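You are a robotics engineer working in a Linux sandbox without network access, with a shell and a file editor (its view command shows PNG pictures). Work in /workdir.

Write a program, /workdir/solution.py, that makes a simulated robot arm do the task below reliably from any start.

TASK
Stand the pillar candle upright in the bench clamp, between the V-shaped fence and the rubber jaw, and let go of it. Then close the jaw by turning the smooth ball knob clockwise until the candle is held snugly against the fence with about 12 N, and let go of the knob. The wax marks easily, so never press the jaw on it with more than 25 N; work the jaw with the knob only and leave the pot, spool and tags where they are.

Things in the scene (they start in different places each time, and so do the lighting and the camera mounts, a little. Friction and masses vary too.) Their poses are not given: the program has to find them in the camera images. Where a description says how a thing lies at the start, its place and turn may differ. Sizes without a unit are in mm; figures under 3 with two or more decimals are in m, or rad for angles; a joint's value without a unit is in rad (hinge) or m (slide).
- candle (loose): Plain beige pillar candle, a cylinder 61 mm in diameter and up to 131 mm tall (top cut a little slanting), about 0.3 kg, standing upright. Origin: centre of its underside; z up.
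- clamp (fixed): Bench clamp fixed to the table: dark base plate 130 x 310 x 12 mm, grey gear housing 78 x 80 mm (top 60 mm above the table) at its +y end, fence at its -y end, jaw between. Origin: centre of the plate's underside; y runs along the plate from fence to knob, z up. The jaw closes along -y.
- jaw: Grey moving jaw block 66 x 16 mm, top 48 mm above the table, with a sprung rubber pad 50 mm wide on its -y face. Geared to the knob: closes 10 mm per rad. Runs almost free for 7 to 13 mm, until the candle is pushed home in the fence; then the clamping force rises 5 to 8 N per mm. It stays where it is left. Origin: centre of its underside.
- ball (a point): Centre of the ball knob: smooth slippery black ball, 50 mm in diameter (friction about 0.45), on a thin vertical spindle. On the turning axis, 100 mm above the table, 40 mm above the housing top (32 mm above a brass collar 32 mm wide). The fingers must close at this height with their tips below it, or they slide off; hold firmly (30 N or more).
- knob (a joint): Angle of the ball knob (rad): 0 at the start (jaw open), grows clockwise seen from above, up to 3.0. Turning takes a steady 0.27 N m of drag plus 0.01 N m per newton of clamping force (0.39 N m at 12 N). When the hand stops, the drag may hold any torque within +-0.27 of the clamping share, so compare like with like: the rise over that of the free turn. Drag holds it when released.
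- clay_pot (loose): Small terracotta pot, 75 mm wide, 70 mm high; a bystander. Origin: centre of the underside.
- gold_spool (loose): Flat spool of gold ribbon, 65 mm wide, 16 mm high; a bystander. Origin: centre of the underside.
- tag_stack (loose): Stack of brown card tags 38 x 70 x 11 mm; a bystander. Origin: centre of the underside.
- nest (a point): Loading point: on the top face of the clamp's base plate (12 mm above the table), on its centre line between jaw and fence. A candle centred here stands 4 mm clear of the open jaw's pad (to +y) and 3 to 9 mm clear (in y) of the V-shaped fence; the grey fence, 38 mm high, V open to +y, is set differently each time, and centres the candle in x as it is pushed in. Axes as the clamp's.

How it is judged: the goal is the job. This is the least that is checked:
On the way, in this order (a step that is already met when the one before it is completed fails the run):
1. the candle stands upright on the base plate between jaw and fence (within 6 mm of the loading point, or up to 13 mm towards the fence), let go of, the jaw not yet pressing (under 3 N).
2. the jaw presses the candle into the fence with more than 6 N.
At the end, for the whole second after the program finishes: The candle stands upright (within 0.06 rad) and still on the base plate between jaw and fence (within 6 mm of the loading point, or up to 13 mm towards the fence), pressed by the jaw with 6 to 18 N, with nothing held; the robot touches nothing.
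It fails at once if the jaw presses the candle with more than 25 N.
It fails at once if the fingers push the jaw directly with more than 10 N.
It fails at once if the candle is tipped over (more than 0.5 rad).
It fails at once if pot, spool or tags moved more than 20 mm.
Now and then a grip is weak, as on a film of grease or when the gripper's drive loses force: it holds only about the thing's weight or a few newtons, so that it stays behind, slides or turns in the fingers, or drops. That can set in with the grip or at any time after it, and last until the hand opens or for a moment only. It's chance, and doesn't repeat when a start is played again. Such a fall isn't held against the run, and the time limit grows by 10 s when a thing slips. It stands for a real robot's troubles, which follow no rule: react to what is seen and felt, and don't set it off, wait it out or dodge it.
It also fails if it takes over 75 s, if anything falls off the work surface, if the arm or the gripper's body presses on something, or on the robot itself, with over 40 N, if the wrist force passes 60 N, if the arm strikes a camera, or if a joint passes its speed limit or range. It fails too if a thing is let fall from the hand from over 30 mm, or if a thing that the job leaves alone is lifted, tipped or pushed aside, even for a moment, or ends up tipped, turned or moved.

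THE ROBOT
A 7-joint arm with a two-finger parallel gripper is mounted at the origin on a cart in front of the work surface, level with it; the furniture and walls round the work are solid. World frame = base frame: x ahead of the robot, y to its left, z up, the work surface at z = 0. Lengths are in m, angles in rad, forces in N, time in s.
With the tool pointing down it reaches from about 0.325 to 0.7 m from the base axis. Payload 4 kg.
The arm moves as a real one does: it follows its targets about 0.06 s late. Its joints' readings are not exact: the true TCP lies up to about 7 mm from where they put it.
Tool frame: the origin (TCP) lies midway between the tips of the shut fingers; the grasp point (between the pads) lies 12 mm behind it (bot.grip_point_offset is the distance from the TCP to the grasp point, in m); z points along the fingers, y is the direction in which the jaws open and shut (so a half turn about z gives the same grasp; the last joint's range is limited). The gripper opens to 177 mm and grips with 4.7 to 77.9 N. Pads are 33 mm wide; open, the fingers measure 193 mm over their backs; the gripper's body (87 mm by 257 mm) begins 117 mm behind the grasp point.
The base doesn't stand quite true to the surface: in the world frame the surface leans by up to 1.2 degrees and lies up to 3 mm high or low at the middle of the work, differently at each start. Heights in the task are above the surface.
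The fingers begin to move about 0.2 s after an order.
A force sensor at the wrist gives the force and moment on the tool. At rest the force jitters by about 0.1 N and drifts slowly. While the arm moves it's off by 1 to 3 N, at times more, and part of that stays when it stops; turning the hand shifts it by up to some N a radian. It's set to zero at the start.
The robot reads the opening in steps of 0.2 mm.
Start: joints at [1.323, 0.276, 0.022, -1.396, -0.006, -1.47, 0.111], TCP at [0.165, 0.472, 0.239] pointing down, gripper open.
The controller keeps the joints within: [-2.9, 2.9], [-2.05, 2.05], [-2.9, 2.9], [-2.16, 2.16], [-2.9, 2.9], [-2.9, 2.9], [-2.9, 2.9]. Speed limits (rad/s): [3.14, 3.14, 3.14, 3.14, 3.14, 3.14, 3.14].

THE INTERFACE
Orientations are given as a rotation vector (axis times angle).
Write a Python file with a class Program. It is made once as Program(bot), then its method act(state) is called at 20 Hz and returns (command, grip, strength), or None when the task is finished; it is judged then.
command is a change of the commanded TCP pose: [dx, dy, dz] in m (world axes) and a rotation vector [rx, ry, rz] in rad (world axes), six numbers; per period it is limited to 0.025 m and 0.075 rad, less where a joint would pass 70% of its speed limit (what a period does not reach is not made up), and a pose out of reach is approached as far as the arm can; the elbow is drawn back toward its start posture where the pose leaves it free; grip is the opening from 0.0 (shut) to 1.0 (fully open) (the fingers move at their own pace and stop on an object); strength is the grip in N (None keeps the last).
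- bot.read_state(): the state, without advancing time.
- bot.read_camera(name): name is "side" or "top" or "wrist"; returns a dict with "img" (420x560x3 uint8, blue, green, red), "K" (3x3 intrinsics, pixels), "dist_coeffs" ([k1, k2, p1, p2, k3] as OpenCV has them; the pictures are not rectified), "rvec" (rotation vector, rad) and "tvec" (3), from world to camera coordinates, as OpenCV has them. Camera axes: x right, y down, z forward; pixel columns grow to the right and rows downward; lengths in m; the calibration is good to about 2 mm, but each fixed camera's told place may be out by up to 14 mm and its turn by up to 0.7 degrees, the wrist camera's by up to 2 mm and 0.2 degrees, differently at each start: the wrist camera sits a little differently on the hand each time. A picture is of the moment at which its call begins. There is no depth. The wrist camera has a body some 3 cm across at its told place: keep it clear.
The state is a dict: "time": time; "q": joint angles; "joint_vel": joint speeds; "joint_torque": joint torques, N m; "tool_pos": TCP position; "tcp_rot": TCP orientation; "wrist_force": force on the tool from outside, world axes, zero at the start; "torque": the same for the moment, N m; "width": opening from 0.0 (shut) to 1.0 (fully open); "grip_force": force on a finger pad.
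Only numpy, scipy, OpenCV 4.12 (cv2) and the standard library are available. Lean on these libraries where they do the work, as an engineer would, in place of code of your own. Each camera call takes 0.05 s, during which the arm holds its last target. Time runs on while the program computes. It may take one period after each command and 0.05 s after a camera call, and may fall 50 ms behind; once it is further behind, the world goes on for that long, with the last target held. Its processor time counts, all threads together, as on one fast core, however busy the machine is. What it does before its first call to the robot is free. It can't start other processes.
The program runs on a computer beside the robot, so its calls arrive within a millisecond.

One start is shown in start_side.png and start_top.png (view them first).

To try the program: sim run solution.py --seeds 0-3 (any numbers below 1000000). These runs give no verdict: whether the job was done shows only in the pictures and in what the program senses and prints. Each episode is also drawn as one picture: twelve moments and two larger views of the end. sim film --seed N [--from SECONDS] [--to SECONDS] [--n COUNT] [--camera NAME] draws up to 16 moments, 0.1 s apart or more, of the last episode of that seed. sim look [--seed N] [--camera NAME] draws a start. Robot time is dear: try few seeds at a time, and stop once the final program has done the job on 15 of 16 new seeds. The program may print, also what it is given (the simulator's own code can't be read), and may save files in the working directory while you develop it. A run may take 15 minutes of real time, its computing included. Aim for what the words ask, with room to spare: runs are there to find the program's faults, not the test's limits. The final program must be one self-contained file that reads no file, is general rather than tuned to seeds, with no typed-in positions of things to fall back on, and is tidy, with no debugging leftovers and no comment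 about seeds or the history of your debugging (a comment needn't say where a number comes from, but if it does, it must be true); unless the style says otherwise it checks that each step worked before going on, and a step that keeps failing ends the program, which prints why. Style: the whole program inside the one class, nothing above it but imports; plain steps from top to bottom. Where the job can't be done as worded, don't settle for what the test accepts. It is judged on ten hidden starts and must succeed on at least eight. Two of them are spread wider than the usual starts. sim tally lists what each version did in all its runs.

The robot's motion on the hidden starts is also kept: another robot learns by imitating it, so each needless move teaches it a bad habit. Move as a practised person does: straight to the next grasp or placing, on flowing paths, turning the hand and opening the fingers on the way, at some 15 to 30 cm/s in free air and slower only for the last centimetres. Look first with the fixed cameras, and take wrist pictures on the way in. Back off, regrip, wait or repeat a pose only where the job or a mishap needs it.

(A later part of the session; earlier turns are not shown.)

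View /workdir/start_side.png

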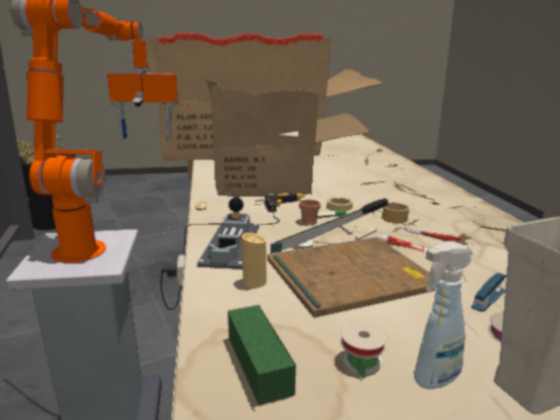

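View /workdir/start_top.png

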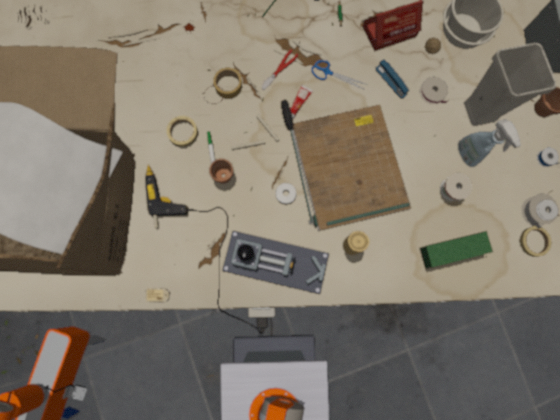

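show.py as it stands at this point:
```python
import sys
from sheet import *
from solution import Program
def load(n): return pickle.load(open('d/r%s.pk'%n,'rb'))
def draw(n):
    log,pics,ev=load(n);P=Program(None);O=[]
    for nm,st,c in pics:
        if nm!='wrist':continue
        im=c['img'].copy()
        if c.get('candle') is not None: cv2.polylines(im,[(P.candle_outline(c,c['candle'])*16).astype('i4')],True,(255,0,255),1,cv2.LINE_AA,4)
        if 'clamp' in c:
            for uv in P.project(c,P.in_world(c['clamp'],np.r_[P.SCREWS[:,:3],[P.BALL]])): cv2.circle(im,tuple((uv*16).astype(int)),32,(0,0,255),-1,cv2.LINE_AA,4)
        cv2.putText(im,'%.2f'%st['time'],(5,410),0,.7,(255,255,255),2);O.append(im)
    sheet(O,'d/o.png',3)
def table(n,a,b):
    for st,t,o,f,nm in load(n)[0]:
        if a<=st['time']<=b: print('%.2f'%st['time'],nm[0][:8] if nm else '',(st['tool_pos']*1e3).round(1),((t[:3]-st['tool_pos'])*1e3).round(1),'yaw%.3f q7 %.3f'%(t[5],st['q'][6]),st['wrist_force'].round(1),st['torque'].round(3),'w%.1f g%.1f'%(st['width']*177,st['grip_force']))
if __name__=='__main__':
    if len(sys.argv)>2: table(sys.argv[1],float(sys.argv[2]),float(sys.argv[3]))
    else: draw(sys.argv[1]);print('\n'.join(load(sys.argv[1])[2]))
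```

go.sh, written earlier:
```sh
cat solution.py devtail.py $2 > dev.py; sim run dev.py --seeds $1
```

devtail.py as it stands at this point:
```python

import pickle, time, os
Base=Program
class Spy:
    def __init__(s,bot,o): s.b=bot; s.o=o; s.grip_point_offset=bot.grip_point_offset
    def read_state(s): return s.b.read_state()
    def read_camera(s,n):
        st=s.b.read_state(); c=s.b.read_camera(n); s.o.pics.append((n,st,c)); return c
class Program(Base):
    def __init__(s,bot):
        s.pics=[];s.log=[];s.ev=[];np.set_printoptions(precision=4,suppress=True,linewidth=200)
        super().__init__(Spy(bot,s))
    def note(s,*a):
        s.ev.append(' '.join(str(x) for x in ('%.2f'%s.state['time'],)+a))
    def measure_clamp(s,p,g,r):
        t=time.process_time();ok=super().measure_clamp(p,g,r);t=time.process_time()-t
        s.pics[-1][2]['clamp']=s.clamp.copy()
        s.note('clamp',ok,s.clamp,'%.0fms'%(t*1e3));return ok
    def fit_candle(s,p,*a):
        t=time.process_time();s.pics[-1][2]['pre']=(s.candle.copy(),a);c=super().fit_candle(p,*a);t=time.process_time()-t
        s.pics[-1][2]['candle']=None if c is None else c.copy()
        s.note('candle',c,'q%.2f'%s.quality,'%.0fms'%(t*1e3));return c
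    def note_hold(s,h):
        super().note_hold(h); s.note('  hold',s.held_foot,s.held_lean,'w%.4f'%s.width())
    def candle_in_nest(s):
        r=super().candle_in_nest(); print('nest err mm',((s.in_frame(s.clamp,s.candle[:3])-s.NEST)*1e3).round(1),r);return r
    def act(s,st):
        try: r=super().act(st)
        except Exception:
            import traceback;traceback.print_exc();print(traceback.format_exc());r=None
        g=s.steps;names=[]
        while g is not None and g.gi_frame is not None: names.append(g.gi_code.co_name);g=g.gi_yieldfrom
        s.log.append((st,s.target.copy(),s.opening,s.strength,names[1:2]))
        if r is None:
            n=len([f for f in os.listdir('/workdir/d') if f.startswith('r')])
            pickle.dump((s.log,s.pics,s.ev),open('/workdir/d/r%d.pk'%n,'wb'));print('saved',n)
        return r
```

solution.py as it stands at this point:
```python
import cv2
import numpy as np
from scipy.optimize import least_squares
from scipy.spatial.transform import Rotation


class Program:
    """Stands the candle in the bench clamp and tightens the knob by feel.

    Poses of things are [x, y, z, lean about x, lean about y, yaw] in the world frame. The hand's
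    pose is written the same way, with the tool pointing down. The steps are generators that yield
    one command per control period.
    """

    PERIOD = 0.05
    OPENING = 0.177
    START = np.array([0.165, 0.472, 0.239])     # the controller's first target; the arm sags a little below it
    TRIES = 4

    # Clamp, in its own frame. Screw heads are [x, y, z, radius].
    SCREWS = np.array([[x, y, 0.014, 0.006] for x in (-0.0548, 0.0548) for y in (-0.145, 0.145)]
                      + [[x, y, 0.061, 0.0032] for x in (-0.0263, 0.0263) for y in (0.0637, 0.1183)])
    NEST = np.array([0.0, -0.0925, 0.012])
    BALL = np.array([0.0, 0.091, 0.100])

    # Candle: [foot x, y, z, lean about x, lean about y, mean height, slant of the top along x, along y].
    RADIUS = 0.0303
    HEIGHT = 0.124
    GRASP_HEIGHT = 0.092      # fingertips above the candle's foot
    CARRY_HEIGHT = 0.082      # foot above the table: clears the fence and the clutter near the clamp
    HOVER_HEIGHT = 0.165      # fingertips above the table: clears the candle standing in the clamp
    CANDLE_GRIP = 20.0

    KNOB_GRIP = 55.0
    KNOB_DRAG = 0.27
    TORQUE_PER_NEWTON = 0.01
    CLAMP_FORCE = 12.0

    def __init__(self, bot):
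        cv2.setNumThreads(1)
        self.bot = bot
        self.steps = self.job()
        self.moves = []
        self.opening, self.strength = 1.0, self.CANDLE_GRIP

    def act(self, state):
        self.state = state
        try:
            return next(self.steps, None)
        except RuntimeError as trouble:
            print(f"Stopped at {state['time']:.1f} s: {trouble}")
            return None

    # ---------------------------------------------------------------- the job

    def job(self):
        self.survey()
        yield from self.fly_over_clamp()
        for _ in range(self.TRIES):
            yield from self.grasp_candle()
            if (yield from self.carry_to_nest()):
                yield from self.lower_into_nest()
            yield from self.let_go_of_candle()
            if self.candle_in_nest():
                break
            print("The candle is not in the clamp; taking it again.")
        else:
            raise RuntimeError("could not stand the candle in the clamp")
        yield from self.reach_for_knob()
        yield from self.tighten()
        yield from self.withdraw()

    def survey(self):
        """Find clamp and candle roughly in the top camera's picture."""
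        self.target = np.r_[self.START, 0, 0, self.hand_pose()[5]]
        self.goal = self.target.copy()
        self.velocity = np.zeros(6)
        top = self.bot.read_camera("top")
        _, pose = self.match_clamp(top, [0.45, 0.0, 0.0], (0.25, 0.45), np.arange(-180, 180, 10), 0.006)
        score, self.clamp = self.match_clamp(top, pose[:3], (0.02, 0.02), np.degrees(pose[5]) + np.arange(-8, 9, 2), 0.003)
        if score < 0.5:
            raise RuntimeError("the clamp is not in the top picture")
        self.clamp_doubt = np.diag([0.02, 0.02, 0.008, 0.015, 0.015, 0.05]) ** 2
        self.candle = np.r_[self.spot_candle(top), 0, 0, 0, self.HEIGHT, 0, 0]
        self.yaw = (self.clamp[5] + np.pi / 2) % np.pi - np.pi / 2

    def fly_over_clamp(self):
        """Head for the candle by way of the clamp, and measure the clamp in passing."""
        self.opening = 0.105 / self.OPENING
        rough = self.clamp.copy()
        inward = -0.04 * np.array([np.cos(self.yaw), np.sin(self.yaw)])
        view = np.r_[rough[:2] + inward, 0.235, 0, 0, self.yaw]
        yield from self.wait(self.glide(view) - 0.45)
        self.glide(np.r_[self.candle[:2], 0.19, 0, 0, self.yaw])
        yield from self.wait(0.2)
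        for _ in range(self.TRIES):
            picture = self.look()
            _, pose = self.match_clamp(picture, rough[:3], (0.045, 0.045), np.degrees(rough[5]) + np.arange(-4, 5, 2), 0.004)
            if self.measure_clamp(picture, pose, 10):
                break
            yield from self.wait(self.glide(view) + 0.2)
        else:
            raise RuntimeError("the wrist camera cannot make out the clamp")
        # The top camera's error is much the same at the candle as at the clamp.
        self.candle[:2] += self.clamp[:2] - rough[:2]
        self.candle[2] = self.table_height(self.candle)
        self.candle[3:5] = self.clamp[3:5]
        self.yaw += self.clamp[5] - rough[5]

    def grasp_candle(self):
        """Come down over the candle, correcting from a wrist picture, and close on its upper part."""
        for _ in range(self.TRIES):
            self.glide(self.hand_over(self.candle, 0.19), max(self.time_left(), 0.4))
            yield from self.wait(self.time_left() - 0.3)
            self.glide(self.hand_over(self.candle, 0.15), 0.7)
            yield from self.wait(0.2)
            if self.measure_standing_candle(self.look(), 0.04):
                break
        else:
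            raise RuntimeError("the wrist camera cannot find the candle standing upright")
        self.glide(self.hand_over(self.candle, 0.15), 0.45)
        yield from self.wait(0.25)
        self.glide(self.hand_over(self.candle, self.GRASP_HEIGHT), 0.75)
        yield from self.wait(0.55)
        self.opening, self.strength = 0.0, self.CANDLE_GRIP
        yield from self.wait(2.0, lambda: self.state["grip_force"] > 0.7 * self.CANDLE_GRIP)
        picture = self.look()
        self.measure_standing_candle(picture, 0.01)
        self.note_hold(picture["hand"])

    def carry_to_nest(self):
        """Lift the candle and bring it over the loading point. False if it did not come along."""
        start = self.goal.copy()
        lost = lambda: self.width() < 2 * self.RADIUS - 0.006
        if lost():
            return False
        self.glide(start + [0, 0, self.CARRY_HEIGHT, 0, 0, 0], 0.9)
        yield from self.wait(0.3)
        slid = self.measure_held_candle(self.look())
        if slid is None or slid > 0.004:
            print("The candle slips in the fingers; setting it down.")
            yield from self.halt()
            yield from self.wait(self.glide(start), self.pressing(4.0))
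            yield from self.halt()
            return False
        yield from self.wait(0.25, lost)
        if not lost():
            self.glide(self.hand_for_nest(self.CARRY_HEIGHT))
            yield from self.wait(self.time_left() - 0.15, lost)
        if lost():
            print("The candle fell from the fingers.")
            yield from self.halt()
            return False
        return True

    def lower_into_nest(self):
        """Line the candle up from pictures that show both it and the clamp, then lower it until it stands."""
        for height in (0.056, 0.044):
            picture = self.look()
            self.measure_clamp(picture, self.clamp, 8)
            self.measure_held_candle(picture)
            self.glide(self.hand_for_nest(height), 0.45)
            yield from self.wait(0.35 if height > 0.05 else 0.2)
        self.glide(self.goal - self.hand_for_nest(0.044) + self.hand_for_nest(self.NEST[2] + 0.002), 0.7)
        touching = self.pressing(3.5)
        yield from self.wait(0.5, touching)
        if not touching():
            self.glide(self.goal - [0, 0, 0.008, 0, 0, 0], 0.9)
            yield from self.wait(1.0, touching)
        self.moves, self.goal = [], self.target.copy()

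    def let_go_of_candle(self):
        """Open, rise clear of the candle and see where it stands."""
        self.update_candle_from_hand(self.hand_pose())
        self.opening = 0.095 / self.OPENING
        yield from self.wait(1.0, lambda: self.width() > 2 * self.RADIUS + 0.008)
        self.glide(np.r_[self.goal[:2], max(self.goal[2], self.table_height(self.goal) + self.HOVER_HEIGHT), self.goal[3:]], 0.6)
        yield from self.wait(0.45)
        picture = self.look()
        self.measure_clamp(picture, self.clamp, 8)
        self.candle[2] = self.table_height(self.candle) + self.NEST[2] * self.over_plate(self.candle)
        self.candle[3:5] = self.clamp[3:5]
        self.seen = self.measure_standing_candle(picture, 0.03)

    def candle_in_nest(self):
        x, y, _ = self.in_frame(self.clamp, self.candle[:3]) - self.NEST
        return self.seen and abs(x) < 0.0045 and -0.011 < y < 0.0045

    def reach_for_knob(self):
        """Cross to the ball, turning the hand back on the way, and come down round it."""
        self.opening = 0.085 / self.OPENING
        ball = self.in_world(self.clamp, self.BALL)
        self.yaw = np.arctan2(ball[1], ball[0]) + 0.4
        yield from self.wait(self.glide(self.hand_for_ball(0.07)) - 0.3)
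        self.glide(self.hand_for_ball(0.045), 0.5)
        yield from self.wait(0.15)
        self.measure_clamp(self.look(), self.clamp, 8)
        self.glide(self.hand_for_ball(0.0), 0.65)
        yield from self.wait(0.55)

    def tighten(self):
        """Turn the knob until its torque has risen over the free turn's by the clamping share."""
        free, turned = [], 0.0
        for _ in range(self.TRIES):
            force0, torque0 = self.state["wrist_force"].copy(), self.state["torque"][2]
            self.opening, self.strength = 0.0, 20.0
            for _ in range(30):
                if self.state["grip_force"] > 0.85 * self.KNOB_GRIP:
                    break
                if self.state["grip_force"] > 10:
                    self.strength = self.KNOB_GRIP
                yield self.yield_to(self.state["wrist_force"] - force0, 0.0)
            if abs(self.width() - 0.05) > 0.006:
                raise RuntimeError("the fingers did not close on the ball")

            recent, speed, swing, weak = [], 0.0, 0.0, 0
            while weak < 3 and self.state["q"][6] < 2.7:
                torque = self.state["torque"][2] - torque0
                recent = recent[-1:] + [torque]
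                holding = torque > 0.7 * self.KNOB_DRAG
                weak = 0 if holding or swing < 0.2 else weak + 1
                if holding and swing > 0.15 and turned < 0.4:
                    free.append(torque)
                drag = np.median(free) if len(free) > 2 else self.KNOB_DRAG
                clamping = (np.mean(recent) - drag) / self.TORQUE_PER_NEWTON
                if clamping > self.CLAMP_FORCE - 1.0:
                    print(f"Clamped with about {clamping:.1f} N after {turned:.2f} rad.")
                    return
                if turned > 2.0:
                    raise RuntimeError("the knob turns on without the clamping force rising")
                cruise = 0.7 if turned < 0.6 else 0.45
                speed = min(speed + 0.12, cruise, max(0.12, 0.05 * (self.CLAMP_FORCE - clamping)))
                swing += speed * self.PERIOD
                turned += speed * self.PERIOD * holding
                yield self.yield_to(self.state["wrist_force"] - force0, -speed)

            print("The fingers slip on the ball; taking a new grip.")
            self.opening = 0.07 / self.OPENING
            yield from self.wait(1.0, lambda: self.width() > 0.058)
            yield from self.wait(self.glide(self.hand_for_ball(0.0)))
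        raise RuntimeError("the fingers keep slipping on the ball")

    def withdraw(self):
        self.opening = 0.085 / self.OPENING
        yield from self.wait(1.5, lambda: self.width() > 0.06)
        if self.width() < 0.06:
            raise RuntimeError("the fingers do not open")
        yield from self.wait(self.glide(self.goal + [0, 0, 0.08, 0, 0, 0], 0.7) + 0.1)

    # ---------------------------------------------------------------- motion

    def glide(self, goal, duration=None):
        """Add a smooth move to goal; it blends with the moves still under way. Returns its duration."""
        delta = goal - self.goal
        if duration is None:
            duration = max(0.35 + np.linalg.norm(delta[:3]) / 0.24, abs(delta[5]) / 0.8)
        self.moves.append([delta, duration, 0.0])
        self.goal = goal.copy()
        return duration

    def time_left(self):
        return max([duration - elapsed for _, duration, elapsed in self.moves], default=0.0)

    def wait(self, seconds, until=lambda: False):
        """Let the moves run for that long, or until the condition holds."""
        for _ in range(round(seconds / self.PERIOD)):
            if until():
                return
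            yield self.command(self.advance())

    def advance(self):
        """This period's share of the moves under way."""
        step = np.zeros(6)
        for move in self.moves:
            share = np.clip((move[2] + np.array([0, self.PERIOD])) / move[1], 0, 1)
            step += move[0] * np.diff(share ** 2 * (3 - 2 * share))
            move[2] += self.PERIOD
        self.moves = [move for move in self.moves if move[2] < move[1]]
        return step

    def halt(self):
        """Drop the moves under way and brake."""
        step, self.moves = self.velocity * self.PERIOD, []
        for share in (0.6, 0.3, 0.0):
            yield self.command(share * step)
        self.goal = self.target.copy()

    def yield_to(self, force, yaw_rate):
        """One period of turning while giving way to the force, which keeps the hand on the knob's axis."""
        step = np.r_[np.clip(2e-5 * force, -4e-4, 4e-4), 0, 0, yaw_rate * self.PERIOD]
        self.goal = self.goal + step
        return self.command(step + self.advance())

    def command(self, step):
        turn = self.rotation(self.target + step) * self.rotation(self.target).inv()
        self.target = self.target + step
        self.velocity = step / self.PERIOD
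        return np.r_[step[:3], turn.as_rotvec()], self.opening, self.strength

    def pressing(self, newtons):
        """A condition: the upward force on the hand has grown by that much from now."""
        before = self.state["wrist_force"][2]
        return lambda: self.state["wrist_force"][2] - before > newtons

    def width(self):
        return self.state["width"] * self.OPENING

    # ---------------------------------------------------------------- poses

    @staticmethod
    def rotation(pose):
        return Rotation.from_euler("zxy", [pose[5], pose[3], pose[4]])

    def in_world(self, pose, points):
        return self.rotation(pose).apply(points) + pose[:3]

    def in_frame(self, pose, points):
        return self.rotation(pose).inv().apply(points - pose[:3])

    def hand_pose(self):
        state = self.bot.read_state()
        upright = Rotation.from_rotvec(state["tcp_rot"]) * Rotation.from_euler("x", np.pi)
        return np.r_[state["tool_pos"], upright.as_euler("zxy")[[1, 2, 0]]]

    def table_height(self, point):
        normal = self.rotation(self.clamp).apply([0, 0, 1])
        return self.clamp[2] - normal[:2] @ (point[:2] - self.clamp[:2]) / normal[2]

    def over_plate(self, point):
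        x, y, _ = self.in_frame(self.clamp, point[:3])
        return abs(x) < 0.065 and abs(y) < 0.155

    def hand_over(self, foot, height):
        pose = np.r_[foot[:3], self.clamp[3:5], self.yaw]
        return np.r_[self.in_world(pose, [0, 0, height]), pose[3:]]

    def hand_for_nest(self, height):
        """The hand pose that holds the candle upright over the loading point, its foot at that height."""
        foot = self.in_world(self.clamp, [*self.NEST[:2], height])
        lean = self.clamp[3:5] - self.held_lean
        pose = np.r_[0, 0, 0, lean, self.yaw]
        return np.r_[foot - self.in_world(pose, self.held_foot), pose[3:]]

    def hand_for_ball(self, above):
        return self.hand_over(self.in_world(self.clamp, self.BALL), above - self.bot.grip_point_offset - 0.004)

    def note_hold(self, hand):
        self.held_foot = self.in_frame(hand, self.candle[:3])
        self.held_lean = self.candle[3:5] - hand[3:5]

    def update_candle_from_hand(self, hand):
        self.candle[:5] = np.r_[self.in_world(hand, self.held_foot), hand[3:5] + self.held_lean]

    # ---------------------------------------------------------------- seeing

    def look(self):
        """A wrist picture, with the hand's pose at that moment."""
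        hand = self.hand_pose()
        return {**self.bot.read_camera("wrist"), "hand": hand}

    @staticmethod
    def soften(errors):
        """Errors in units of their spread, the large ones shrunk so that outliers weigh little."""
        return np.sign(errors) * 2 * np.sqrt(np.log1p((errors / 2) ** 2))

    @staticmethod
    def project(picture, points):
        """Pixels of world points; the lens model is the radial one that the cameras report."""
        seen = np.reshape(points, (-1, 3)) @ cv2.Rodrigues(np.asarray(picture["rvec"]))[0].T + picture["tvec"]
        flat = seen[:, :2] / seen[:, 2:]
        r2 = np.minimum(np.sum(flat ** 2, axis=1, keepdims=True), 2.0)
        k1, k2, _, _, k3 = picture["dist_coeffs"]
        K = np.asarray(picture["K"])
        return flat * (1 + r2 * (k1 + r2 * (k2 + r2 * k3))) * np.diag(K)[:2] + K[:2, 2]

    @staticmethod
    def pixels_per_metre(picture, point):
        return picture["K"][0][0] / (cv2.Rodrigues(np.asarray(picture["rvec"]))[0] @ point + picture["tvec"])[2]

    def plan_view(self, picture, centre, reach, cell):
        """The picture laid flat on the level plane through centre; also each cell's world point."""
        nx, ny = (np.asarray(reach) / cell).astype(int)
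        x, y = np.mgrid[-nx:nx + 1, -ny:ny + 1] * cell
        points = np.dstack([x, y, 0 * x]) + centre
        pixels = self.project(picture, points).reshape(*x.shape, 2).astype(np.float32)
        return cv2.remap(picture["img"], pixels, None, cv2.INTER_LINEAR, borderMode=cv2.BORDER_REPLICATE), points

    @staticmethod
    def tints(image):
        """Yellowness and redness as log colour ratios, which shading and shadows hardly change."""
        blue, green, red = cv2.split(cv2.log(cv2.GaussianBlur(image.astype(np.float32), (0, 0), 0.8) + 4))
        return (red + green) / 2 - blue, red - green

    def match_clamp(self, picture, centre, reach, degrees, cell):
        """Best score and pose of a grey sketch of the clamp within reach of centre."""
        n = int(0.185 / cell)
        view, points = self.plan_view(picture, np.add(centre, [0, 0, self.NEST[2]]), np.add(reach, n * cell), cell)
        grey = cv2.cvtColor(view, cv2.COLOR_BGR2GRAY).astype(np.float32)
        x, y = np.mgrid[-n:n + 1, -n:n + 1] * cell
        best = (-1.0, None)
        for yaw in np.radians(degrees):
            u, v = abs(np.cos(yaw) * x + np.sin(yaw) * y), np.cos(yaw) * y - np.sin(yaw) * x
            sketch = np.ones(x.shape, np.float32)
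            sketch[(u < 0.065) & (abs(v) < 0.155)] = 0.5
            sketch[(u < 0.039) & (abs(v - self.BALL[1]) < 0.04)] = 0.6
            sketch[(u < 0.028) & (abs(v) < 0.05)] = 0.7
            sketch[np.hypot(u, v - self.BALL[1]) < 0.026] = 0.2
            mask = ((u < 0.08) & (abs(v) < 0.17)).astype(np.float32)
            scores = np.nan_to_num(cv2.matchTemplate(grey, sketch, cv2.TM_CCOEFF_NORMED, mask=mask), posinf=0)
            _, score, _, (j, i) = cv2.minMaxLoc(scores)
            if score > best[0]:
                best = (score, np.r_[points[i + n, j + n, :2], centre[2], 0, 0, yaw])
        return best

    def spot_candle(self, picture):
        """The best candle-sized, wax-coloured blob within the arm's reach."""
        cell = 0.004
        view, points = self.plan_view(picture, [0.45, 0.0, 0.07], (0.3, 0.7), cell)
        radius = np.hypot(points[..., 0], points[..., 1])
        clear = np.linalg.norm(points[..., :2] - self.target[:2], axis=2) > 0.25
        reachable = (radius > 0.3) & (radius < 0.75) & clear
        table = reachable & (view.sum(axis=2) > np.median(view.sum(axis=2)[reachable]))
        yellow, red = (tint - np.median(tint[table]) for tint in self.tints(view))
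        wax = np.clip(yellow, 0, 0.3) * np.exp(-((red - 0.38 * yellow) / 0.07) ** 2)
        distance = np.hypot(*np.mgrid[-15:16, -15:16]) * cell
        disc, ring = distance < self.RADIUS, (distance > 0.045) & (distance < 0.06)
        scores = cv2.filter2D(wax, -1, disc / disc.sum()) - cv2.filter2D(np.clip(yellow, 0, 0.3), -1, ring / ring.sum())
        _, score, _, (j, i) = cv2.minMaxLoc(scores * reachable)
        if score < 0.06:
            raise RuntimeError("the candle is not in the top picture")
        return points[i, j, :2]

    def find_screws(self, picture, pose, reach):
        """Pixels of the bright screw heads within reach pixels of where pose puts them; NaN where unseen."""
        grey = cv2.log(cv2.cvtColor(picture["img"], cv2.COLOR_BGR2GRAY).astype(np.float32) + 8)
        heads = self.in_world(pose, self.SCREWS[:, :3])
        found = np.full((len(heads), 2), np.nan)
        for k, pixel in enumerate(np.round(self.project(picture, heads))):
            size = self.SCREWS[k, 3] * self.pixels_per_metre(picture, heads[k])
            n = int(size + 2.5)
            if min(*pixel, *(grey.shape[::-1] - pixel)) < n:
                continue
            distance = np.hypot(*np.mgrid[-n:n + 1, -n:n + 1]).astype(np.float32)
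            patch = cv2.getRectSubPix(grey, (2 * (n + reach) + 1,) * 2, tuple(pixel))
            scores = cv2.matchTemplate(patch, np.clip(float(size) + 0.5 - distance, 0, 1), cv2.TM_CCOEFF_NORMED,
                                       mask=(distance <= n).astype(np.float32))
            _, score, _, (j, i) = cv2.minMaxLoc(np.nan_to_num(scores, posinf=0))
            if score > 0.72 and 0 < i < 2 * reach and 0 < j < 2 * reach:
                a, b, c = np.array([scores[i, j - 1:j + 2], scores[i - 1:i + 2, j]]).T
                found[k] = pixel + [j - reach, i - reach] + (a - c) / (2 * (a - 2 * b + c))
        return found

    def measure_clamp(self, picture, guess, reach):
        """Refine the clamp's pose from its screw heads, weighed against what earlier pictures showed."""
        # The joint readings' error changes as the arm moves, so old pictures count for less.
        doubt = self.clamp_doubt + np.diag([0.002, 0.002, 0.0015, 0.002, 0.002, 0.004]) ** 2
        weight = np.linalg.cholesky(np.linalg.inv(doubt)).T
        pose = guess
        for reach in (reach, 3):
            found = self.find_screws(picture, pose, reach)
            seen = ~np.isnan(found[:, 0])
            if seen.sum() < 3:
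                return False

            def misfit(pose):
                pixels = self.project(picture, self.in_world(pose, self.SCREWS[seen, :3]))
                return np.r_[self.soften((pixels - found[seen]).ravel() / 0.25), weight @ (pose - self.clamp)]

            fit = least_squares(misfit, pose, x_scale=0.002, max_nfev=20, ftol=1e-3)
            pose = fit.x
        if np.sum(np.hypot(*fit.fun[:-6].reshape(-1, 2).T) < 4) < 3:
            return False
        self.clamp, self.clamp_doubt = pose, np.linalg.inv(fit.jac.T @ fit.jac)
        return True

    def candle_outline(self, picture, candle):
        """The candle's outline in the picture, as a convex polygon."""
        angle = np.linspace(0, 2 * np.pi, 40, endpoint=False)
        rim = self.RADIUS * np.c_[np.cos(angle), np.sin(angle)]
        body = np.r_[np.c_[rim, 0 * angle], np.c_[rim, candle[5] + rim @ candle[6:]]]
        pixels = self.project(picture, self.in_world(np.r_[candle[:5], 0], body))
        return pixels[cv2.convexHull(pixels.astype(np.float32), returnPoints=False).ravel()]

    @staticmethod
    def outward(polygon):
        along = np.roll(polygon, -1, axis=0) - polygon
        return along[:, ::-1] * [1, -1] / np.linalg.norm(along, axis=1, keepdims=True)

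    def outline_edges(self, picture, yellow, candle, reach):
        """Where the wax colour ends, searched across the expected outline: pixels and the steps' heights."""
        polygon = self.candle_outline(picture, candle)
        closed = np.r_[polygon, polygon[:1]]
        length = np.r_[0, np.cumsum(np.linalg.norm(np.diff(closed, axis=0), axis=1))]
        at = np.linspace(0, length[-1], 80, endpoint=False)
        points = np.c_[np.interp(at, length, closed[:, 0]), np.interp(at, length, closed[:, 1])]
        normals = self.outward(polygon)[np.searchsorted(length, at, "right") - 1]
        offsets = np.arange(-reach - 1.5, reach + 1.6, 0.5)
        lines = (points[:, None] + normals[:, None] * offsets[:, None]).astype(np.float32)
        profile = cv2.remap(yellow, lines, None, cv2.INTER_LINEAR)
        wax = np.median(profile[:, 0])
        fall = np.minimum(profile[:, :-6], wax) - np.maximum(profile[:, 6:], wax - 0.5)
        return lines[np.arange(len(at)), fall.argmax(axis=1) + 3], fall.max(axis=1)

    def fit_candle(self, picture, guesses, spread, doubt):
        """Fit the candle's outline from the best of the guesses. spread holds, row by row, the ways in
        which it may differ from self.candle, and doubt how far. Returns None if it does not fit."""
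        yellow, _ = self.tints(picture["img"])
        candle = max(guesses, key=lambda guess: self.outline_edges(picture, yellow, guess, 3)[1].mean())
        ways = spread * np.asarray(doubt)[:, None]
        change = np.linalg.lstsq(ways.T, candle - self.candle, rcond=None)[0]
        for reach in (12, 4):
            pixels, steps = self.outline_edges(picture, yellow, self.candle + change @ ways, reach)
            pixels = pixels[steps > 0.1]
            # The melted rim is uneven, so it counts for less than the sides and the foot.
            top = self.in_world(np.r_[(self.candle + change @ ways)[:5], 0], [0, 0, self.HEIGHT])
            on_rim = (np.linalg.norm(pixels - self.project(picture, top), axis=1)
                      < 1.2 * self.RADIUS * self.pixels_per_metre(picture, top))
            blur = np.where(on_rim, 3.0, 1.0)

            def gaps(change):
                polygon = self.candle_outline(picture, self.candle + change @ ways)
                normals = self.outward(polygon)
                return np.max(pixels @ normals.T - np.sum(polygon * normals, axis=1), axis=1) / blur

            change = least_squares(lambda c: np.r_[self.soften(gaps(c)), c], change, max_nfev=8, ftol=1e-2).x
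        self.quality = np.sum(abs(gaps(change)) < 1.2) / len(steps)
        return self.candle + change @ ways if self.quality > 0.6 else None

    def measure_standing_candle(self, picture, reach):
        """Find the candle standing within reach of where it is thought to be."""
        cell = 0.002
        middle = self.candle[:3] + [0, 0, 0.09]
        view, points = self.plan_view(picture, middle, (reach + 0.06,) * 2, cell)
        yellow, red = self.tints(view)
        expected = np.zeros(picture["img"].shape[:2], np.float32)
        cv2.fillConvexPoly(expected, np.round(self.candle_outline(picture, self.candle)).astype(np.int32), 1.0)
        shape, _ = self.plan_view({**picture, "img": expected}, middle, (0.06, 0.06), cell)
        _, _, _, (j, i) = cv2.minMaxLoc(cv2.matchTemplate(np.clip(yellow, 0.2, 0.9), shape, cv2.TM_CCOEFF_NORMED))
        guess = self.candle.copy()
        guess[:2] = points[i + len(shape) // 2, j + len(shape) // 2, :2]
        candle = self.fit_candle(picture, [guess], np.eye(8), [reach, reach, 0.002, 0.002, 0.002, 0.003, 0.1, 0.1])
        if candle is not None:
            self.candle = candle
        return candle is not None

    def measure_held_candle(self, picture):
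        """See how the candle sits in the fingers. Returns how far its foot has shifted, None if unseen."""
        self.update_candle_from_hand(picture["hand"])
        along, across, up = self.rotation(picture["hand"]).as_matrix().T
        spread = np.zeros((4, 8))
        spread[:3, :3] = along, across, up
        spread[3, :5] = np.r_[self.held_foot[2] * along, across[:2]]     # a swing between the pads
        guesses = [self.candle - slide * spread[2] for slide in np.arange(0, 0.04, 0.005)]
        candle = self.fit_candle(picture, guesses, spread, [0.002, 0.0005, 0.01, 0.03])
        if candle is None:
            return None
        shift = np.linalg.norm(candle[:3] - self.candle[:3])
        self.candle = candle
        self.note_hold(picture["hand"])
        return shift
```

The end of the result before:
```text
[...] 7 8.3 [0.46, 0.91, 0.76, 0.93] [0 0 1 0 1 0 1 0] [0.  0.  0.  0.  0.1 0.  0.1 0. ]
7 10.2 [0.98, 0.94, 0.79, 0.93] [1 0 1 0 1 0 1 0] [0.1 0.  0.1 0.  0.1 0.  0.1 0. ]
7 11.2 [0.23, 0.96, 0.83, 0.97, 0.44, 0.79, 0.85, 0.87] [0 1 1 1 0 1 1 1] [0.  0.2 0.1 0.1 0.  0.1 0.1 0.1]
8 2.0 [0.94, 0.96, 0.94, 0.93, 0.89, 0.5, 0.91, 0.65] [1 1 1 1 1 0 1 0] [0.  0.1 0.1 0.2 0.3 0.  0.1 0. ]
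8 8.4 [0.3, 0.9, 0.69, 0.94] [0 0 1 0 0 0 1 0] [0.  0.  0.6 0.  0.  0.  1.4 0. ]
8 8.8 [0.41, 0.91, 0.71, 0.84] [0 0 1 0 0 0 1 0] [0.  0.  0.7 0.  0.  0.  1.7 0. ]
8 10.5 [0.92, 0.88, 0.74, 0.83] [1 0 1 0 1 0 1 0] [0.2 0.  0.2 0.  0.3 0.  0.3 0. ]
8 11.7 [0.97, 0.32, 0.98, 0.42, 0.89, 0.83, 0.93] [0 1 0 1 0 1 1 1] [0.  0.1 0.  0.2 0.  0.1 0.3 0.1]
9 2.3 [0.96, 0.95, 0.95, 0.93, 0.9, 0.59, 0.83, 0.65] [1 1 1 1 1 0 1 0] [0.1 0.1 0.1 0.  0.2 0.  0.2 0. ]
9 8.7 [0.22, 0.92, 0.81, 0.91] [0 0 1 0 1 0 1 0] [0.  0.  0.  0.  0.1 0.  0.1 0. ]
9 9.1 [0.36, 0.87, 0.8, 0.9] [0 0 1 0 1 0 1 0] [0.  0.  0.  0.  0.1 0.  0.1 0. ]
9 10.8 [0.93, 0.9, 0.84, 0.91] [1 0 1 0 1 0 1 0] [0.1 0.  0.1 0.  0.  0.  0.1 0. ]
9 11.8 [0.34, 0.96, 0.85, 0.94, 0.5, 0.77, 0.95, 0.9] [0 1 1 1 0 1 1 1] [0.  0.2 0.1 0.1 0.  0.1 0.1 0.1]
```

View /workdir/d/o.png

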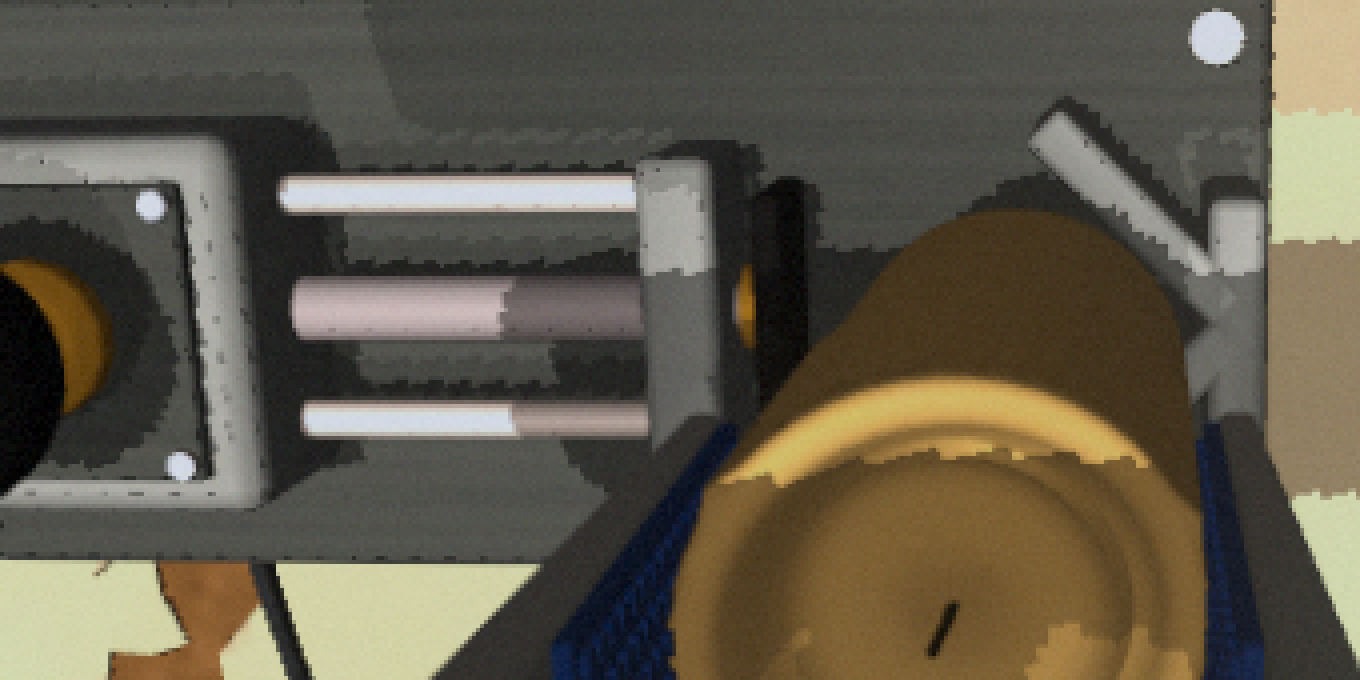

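```bash
cd /workdir; python3 - <<'E'
s=open('solution.py').read()
def R(a,b,n=1):
    global s
    assert s.count(a)>=1,a
    s=s.replace(a,b)
def between(a,b,new):
    global s
    i=s.index(a);j=s.index(b,i);s=s[:i]+new+s[j:]
R('-0.0925','-0.0905')
R('CANDLE_GRIP = 20.0','CANDLE_GRIP = 16.0')
R('''        self.moves = []
        self.opening, self.strength = 1.0, self.CANDLE_GRIP

    def act(self, state):
        self.state = state
''','''        self.moves = []
        self.forces = []
        self.opening, self.strength = self.OPENING, self.CANDLE_GRIP

    def act(self, state):
        self.state = state
        self.forces = self.forces[-4:] + [state["wrist_force"]]
''')
R('self.opening, self.strength\n\n','self.opening / self.OPENING, self.strength\n\n')
between('    def job(self):','    def survey','''    def job(self):
        self.survey()
        yield from self.fly_over_clamp()
        yield from self.locate_candle()
        for _ in range(self.TRIES):
            if (yield from self.pick_up_candle()) and (yield from self.carry_to_nest()):
                yield from self.lower_into_nest()
            yield from self.let_go_of_candle()
            yield from self.locate_candle()
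            if self.candle_in_nest():
                break
            print("The candle is not standing in the clamp; taking it again.")
        else:
            raise RuntimeError("could not stand the candle in the clamp")
        yield from self.reach_for_knob()
        yield from self.tighten()
        yield from self.withdraw()

''')
between('    def fly_over_clamp','    # ---------------------------------------------------------------- motion','''    def fly_over_clamp(self):
        """Head for the candle by way of the clamp, and measure the clamp in passing."""
        self.opening = 0.105
        rough = self.clamp.copy()
        view = np.r_[rough[:2] - 0.04 * np.array([np.cos(self.yaw), np.sin(self.yaw)]), 0.235, 0, 0, self.yaw]
        yield from self.wait(self.glide(view) - 0.45)
        self.glide(np.r_[self.candle[:2], 0.19, 0, 0, self.yaw])
        yield from self.wait(0.2)
        for _ in range(self.TRIES):
            picture = self.look()
            _, pose = self.match_clamp(picture, rough, (0.045, 0.045), np.arange(-4, 5, 2), 0.004)
            if self.measure_clamp(picture, pose, needed=4):
                break
            yield from self.halt()
            yield from self.wait(self.glide(view) + 0.2)
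        else:
            raise RuntimeError("the wrist camera cannot make out the clamp")
        # The top camera's error is much the same at the candle as at the clamp.
        self.candle[:2] += self.clamp[:2] - rough[:2]
        self.yaw += self.clamp[5] - rough[5]
        self.assume_candle_upright()
        self.glide(self.hand_over(self.candle, 0.19), self.time_left() or None)
        yield from self.wait(self.time_left() - 0.3)
        self.glide(self.hand_over(self.candle, 0.155), 0.7)
        yield from self.wait(0.2)

    def locate_candle(self):
        """Measure the candle below the hand; if it is not where it should be, look from higher up."""
        for reach in (0.035, 0.08, 0.12):
            picture = self.look()
            if self.over_plate(self.candle):
                self.measure_clamp(picture, self.clamp)
            self.assume_candle_upright()
            if self.measure_standing_candle(picture, reach):
                return
            yield from self.halt()
            yield from self.wait(self.glide(self.hand_over(self.candle, 0.2 + reach)) + 0.1)
        raise RuntimeError("cannot find the candle standing; it may have tipped over")

    def pick_up_candle(self):
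        """Close on the candle's upper part and start the lift, checking that it comes along.
        False if it dropped out of the fingers."""
        above = self.hand_over(self.candle, 0.155)
        yield from self.wait(self.glide(above, 0.1 + self.travel_time(above)) - 0.25)
        for _ in range(self.TRIES):
            yield from self.wait(self.glide(self.hand_over(self.candle, self.GRASP_HEIGHT), 0.75) - 0.2)
            firm = yield from self.close_fingers(2 * self.RADIUS, self.CANDLE_GRIP)
            picture = self.look()
            self.measure_standing_candle(picture, 0.01)
            self.note_hold(picture["hand"])
            spot = self.candle[:3].copy()
            if firm:
                self.glide(self.goal + [0, 0, self.CARRY_HEIGHT, 0, 0, 0], 0.9)
                yield from self.wait(0.25)
                if self.measure_held_candle(self.look()) < 0.004:
                    return True
                yield from self.halt()
            if self.hand_empty():
                return False
            print("The grip on the candle is weak; setting it down for a new grip.")
            self.measure_held_candle(self.look())
            yield from self.set_down(spot)
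            self.update_candle_from_hand(self.hand_pose())
            yield from self.open_fingers(0.085)
            self.assume_candle_upright()
            if not self.measure_standing_candle(self.look(), 0.015):
                return False
        raise RuntimeError("the candle keeps slipping in the fingers")

    def carry_to_nest(self):
        """Bring the candle over the loading point. False if it fell on the way."""
        yield from self.wait(0.3, self.hand_empty)
        if not self.hand_empty():
            self.glide(self.hand_holding(self.above_nest(self.CARRY_HEIGHT)))
            yield from self.wait(self.time_left() - 0.15, self.hand_empty)
        if self.hand_empty():
            print("The candle fell from the fingers.")
            yield from self.halt()
            return False
        return True

    def lower_into_nest(self):
        """Line the candle up from pictures that show both it and the clamp, and lower it until it stands."""
        for _ in range(self.TRIES):
            for height, overlap in ((0.058, 0.1), (0.046, 0.25)):
                picture = self.look()
                self.measure_clamp(picture, self.clamp)
                shift = self.measure_held_candle(picture)
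                if self.hand_empty() or self.candle_height() < self.NEST[2] + 0.004:
                    yield from self.halt()
                    return
                if np.isinf(shift):
                    break
                duration = self.glide(self.hand_holding(self.above_nest(height)), 0.45 + 20 * shift)
                yield from self.wait(duration - overlap)
            else:
                yield from self.set_down(self.above_nest(self.NEST[2]))
                self.update_candle_from_hand(self.hand_pose())
                if self.candle_height() < self.NEST[2] + 0.005:
                    return
                self.measure_held_candle(self.look())
                if self.hand_empty() or self.candle_height() < self.NEST[2] + 0.005:
                    return
            print("The candle is not going into the clamp cleanly; lining it up again.")
            yield from self.wait(self.glide(self.hand_holding(self.above_nest(0.07))))
        raise RuntimeError("the candle does not go in between jaw and fence")

    def let_go_of_candle(self):
        """Open the fingers and start rising clear of the candle."""
        self.update_candle_from_hand(self.hand_pose())
        yield from self.open_fingers(0.095)
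        clear = max(self.goal[2], self.table_height(self.goal) + self.HOVER_HEIGHT)
        self.glide(np.r_[self.goal[:2], clear, self.goal[3:]], 0.6)
        yield from self.wait(0.45)

    def candle_in_nest(self):
        x, y, z = self.in_frame(self.clamp, self.candle[:3]) - self.NEST
        lean = np.linalg.norm(self.candle[3:5] - self.clamp[3:5])
        return abs(x) < 0.005 and -0.011 < y < 0.005 and abs(z) < 0.006 and lean < 0.05

    def reach_for_knob(self):
        """Cross to the ball, winding the hand back on the way, and come down round it."""
        self.opening = 0.085
        ball = self.in_world(self.clamp, self.BALL)
        self.yaw = np.arctan2(ball[1], ball[0]) + 0.4
        yield from self.wait(self.glide(self.hand_for_ball(0.075)) - 0.3)
        self.glide(self.hand_for_ball(0.05), 0.5)
        yield from self.wait(0.15)
        for _ in range(self.TRIES):
            if self.measure_clamp(self.look(), self.clamp):
                break
            yield from self.wait(0.3)
        else:
            raise RuntimeError("the wrist camera cannot make out the clamp under the knob")
        yield from self.wait(self.glide(self.hand_for_ball(0.0), 0.7) - 0.2)

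    def tighten(self):
        """Turn the knob until its torque has risen over the free turn's by the clamping share."""
        free, turned, reached = [], 0.0, 0.0
        for _ in range(self.TRIES + 2):
            force0, torque0 = np.mean(self.forces, axis=0), self.state["torque"][2]
            slipping = 0 if (yield from self.close_fingers(0.05, self.KNOB_GRIP)) else 3
            speed, swing, last = 0.0, 0.0, 0.0
            while slipping < 3 and self.state["q"][6] < 2.7:
                torque = self.state["torque"][2] - torque0
                driving = torque > 0.7 * self.KNOB_DRAG
                slipping = 0 if driving or swing < 0.15 else slipping + 1
                if driving and swing > 0.12 and turned < 0.4:
                    free.append(torque)
                drag = np.median(free) if len(free) > 2 else self.KNOB_DRAG
                clamping = ((torque + last) / 2 - drag) / self.TORQUE_PER_NEWTON
                last = torque
                if turned > 0.4:
                    reached = max(reached, clamping)
                # The arm runs on a little after the last command, which adds about a newton.
                if reached > self.CLAMP_FORCE - 1.0:
                    print(f"Clamped with about {reached + 1.0:.0f} N after {turned:.2f} rad.")
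                    return
                if turned > 2.0:
                    raise RuntimeError("the knob turns on without the clamping force rising")
                cruise = 0.7 if turned < 0.6 else 0.5
                speed = min(speed + 0.12, cruise, max(0.12, 0.05 * (self.CLAMP_FORCE - reached)))
                swing += speed * self.PERIOD
                turned += speed * self.PERIOD * driving
                yield self.turn_giving_way(-speed, self.state["wrist_force"] - force0)

            print("The fingers do not drive the ball; taking a new grip.")
            yield from self.open_fingers(0.07)
            if self.state["q"][6] < 1.2:
                self.yaw = self.goal[5]
            else:
                self.yaw = self.goal[5] + 1.0
            yield from self.wait(self.glide(self.hand_for_ball(0.0)) - 0.1)
        raise RuntimeError("the fingers keep slipping on the ball")

    def withdraw(self):
        yield from self.open_fingers(0.085)
        yield from self.wait(self.glide(self.goal + [0, 0, 0.07, 0, 0, 0], 0.65) + 0.05)

    # ---------------------------------------------------------------- the hand

    def close_fingers(self, size, strength):
        """Close gently on a thing of that size, then squeeze. True if the grip is firm."""
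        self.opening, self.strength = 0.0, min(strength, 20.0)
        yield from self.wait(1.2, lambda: self.width() < size + 0.002)
        self.strength = strength
        firm = lambda: self.state["grip_force"] > 0.8 * strength
        yield from self.wait(0.35, firm)
        return firm() and abs(self.width() - size) < 0.006

    def open_fingers(self, opening):
        """Start opening, and go on as soon as the fingers are clear of what they held."""
        clear = max(self.width() + 0.008, opening - 0.027)
        self.opening = max(opening, clear + 0.004)
        yield from self.wait(1.5, lambda: self.width() > clear)
        if self.width() <= clear:
            raise RuntimeError("the fingers do not open")

    def set_down(self, spot):
        """Lower the held candle's foot onto spot, creeping the last millimetres, until it is felt to touch."""
        hanging = np.mean(self.forces, axis=0)[2]
        touching = lambda: self.state["wrist_force"][2] - hanging > 4.0
        yield from self.wait(self.glide(self.hand_holding(spot + [0, 0, 0.002]), 0.75) - 0.2, touching)
        self.glide(self.goal - [0, 0, 0.008, 0, 0, 0], 0.9)
        yield from self.wait(0.9, touching)
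        self.moves, self.goal = [], self.target.copy()
        # Take back what the target has run ahead of the hand, so that it stops pressing.
        self.glide(self.goal + [0, 0, np.clip(self.state["tool_pos"][2] - self.goal[2], 0, 0.008), 0, 0, 0], 0.1)

    def width(self):
        return self.state["width"] * self.OPENING

    def hand_empty(self):
        return self.width() < 2 * self.RADIUS - 0.006

''')
between('    def glide','    def time_left','''    def glide(self, goal, duration=None):
        """Add a smooth move to goal; it blends with the moves still under way. Returns its duration."""
        duration = duration or self.travel_time(goal)
        self.moves.append([goal - self.goal, duration, 0.0])
        self.goal = goal.copy()
        return duration

    def travel_time(self, goal):
        delta = goal - self.goal
        return max(0.35 + np.linalg.norm(delta[:3]) / 0.24, np.linalg.norm(delta[3:]) / 0.8)

''')
R('def yield_to(self, force, yaw_rate):','def turn_giving_way(self, yaw_rate, force):')
between('    def pressing','    # ---------------------------------------------------------------- poses','')
between('    def hand_over','    def note_hold','''    def above_nest(self, height):
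        return self.in_world(self.clamp, [*self.NEST[:2], height])

    def candle_height(self):
        return self.candle[2] - self.table_height(self.candle)

    def hand_over(self, thing, height):
        """The hand pose with the fingertips on the thing's axis, that far above its origin."""
        pose = np.r_[thing[:5], self.yaw]
        return np.r_[self.in_world(pose, [0, 0, height]), pose[3:]]

    def hand_holding(self, foot):
        """The hand pose that holds the candle upright with its foot at that point."""
        pose = np.r_[0, 0, 0, self.clamp[3:5] - self.held_lean, self.yaw]
        return np.r_[foot - self.in_world(pose, self.held_foot), pose[3:]]

    def hand_for_ball(self, above):
        """The hand pose that far above the grip on the ball, in which the tips are well below its centre."""
        ball = np.r_[self.in_world(self.clamp, self.BALL), self.clamp[3:5]]
        return self.hand_over(ball, above - self.bot.grip_point_offset - 0.004)

    def assume_candle_upright(self):
        self.candle[2] = self.table_height(self.candle) + self.NEST[2] * self.over_plate(self.candle)
        self.candle[3:5] = self.clamp[3:5]

''')
R('''        _, pose = self.match_clamp(top, [0.45, 0.0, 0.0], (0.25, 0.45), np.arange(-180, 180, 10), 0.006)
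        score, self.clamp = self.match_clamp(top, pose[:3], (0.02, 0.02), np.degrees(pose[5]) + np.arange(-8, 9, 2), 0.003)
''','''        _, pose = self.match_clamp(top, np.r_[self.WORK_CENTRE, np.zeros(4)], (0.25, 0.45), range(-180, 180, 10), 0.006)
        score, self.clamp = self.match_clamp(top, pose, (0.02, 0.02), range(-8, 9, 2), 0.003)
''')
R('np.arange(-4, 5, 2)','range(-4, 5, 2)')
R('[0.45, 0.0, 0.07]','[*self.WORK_CENTRE, 0.07]')
R('    TRIES = 4\n','    WORK_CENTRE = (0.48, 0.0)                   # middle of the arm\'s reach, where the searches are centred\n    TRIES = 4\n')
R('''def match_clamp(self, picture, centre, reach, degrees, cell):
        """Best score and pose of a grey sketch of the clamp within reach of centre."""''','''def match_clamp(self, picture, near, reach, degrees, cell):
        """Best score and pose of a grey sketch of the clamp, shifted within reach of a pose and turned."""''')
R('np.add(centre, [0, 0, self.NEST[2]])','near[:3] + [0, 0, self.NEST[2]]')
R('in np.radians(degrees)','in near[5] + np.radians(degrees)')
R('centre[2], 0, 0, yaw','near[2], 0, 0, yaw')
R('score > 0.72','score > 0.65')
R('def measure_clamp(self, picture, guess, reach):','def measure_clamp(self, picture, pose, needed=2):')
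R('''        pose = guess
        for reach in (reach, 3):''','''        for reach in (9, 3):''')
R('seen.sum() < 3','seen.sum() < needed');R('< 4) < 3:','< 3) < needed:')
between('    def fit_candle','            pixels, steps = self.outline','''    def fit_candle(self, picture, guesses, ways, reaches=(12, 4)):
        """Fit the candle's outline, starting from the best of the guesses. Each row of ways is one likely
        difference from self.candle. Returns the share of the outline that fits, and the candle."""
        yellow, _ = self.tints(picture["img"])
        candle = max(guesses, key=lambda guess: self.outline_edges(picture, yellow, guess, 4)[1].mean())
        change = np.linalg.lstsq(ways.T, candle - self.candle, rcond=None)[0]
        for reach in reaches:
''')
between('        self.quality =','@@@END' if False else '    def measure_standing','''        return np.sum(abs(gaps(change)) < 1.2) / len(steps), self.candle + change @ ways

''')
s=s[:s.index('    def measure_standing')]+'''    def measure_standing_candle(self, picture, reach):
        """Find the candle within reach of where it is thought to stand. False if it is not seen."""
        cell = 0.002
        middle = self.candle[:3] + [0, 0, 0.09]
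        view, points = self.plan_view(picture, middle, (reach + 0.06,) * 2, cell)
        yellow, red = self.tints(view)
        wax = np.clip(yellow, 0.2, 0.8) * (red < 0.8 * yellow + 0.05)
        expected = np.zeros(picture["img"].shape[:2], np.float32)
        cv2.fillConvexPoly(expected, np.round(self.candle_outline(picture, self.candle)).astype(np.int32), 1.0)
        shape, _ = self.plan_view({**picture, "img": expected}, middle, (0.06, 0.06), cell)
        _, _, _, (j, i) = cv2.minMaxLoc(cv2.matchTemplate(wax, shape, cv2.TM_CCOEFF_NORMED))
        guess = self.candle.copy()
        guess[:2] = points[i + len(shape) // 2, j + len(shape) // 2, :2]
        share, candle = self.fit_candle(picture, [guess], np.diag([reach, reach, 0.002, 0.002, 0.002, 0.003, 0.1, 0.1]))
        if share < 0.85:
            # After a fall it may lean on something or stand on top of it.
            leans = np.arange(-0.36, 0.37, 0.12)
            guesses = [guess + [-0.09 * b, 0.09 * a, z, a, b, 0, 0, 0] for a in leans for b in leans for z in (0, 0.02)]
            ways = np.diag([reach, reach, 0.015, 0.2, 0.2, 0.001, 0.05, 0.05])
            loose_share, loose = self.fit_candle(picture, guesses, ways, (20, 12, 8, 4))
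            if loose_share > share + 0.1:
                share, candle = loose_share, loose
        if share < 0.7 or np.linalg.norm(candle[3:5]) > 0.5:
            return False
        self.candle = candle
        return True

    def measure_held_candle(self, picture):
        """See how the candle sits in the fingers. Returns how far its foot has shifted, inf if it is not seen."""
        self.update_candle_from_hand(picture["hand"])
        along, across, up = self.rotation(picture["hand"]).as_matrix().T
        ways = np.zeros((4, 8))
        ways[:3, :3] = along, across, up
        ways[3, :5] = np.r_[self.held_foot[2] * along, across[:2]]     # a swing between the pads
        guesses = [self.candle - slide * ways[2] for slide in np.arange(0, 0.04, 0.005)]
        ways *= np.array([[0.002], [0.0005], [0.01], [0.03]])
        share, candle = self.fit_candle(picture, guesses, ways)
        if share < 0.85:
            share, candle = self.fit_candle(picture, guesses + [candle], 4 * ways, (30, 20, 12, 4))
        if share < 0.7:
            return np.inf
        shift = np.linalg.norm(candle[:3] - self.candle[:3])
        self.candle = candle
        self.note_hold(picture["hand"])
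        return shift
'''
R('''            if self.state["q"][6] < 1.2:
                self.yaw = self.goal[5]
            else:
                self.yaw = self.goal[5] + 1.0
''','''            self.yaw = self.goal[5] + max(0.0, self.state["q"][6] - 1.0)     # leave the wrist room to finish
''')
open('solution.py','w').write(s)
s=open('devtail.py').read()
R('def measure_clamp(s,p,g,r):','def measure_clamp(s,p,g,needed=2):');R('measure_clamp(p,g,r)','measure_clamp(p,g,needed)')
R("s.pics[-1][2]['candle']=None if c is None else c.copy()","s.pics[-1][2]['candle']=c[1].copy()")
R("s.note('candle',c,'q%.2f'%s.quality,","s.note('candle',c[1],'q%.2f'%c[0],")
R("        s.log.append(","        s.phase=names[1] if len(names)>1 else ''\n        r=s.tamper(st,r)\n        s.log.append(")
R("    def act(s,st):","    def tamper(s,st,r): return r\n    def act(s,st):")
open('devtail.py','w').write(s)
E
cat > summ.py <<'E'
from show import *
import glob
for n in range(int(sys.argv[1]),len(glob.glob('d/r*.pk'))):
    log,pics,ev=load(n);F=np.array([np.linalg.norm(l[0]['wrist_force']) for l in log]);i=F.argmax()
    T=[l[0]['torque'][2] for l in log if l[4]==['tighten']];Wd=[l[0]['torque'][2] for l in log if l[4]==['withdraw']][:4]
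    T=np.array(T);k=np.where(T>.2)[0]
    fin=(max(Wd)-np.median(T[k[3:10]]))*100 if len(k)>10 and Wd else np.nan
    q=[float(e.split('q')[1][:4]) for e in ev if ' candle ' in e]
    print(n,'T%.1f'%log[-1][0]['time'],'Fmax %.1f'%F[i],log[i][4],'final N %.1f'%fin,'minq',min(q,default=0),'clampfail',sum('False' in e for e in ev),'q7 %.2f'%max(l[0]['q'][6] for l in log))
E
bash go.sh 9-16 | grep -v drawn; python3 summ.py 10
```

```text
seed 9: ran (16.81 s, 0.16 s of it while the program computed)
  peaks (forces smoothed over 0.04 s; joint_speed as a share of its limit): {'wrist_N': 5.3, 'joint_speed': 0.24}
  printed:
    nest err mm [0.  0.1 0.7] True
    Clamped with about 12 N after 0.96 rad.
    saved 12
seed 10: ran (17.21 s, 0.16 s of it while the program computed)
  peaks (forces smoothed over 0.04 s; joint_speed as a share of its limit): {'wrist_N': 9.63, 'joint_speed': 0.25}
  printed:
    nest err mm [0.4 0.1 0.8] True
    Clamped with about 12 N after 1.45 rad.
    saved 10
seed 11: ran (17.66 s, 0.16 s of it while the program computed)
  peaks (forces smoothed over 0.04 s; joint_speed as a share of its limit): {'wrist_N': 18.47, 'joint_speed': 0.26}
  printed:
    The candle is not going into the clamp cleanly; lining it up again.
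    nest err mm [0.4 0.6 2.1] True
    Clamped with about 12 N after 1.00 rad.
    saved 13
seed 12: ran (16.37 s, 0.17 s of it while the program computed)
  peaks (forces smoothed over 0.04 s; joint_speed as a share of its limit): {'wrist_N': 6.3, 'joint_speed': 0.22}
  printed:
    nest err mm [-0.7 -0.6  2. ] True
    Clamped with about 13 N after 1.40 rad.
    saved 11
seed 13: ran (16.22 s, 0.17 s of it while the program computed)
  peaks (forces smoothed over 0.04 s; joint_speed as a share of its limit): {'wrist_N': 4.55, 'joint_speed': 0.22}
  printed:
    nest err mm [0.4 0.2 0.9] True
    Clamped with about 12 N after 1.03 rad.
    saved 14
seed 14: ran (16.17 s, 0.17 s of it while the program computed)
  peaks (forces smoothed over 0.04 s; joint_speed as a share of its limit): {'wrist_N': 5.1, 'joint_speed': 0.23}
  printed:
    nest err mm [ 1.  -0.5  1.2] True
    Clamped with about 12 N after 1.16 rad.
    saved 15
seed 15: ran (17.47 s, 0.17 s of it while the program computed)
  peaks (forces smoothed over 0.04 s; joint_speed as a share of its limit): {'wrist_N': 6.77, 'joint_speed': 0.25}
  printed:
    nest err mm [ 0.7 -0.1  0.4] True
    Clamped with about 12 N after 1.34 rad.
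    saved 17
seed 16: ran (17.12 s, 0.17 s of it while the program computed)
  peaks (forces smoothed over 0.04 s; joint_speed as a share of its limit): {'wrist_N': 12.97, 'joint_speed': 0.21}
  printed:
    nest err mm [-0.3  0.1  0.9] True
    Clamped with about 13 N after 1.56 rad.
    saved 16
8 run
10 T15.9 Fmax 10.3 ['let_go_of_candle'] final N 11.2 minq 0.99 clampfail 0 q7 1.13
11 T15.1 Fmax 7.5 ['let_go_of_candle'] final N 11.9 minq 0.89 clampfail 0 q7 1.09
12 T15.5 Fmax 7.6 ['carry_to_nest'] final N 11.7 minq 0.97 clampfail 0 q7 0.66
13 T16.4 Fmax 19.4 ['lower_into_nest'] final N 13.0 minq 0.97 clampfail 0 q7 0.71
14 T14.9 Fmax 6.3 ['fly_over_clamp'] final N 11.7 minq 0.94 clampfail 0 q7 0.75
15 T14.9 Fmax 7.6 ['carry_to_nest'] final N 11.8 minq 0.99 clampfail 0 q7 0.86
16 T15.8 Fmax 12.5 ['let_go_of_candle'] final N 12.1 minq 0.9 clampfail 0 q7 1.25
17 T16.2 Fmax 11.0 ['tighten'] final N 12.0 minq 0.95 clampfail 0 q7 1.01
```

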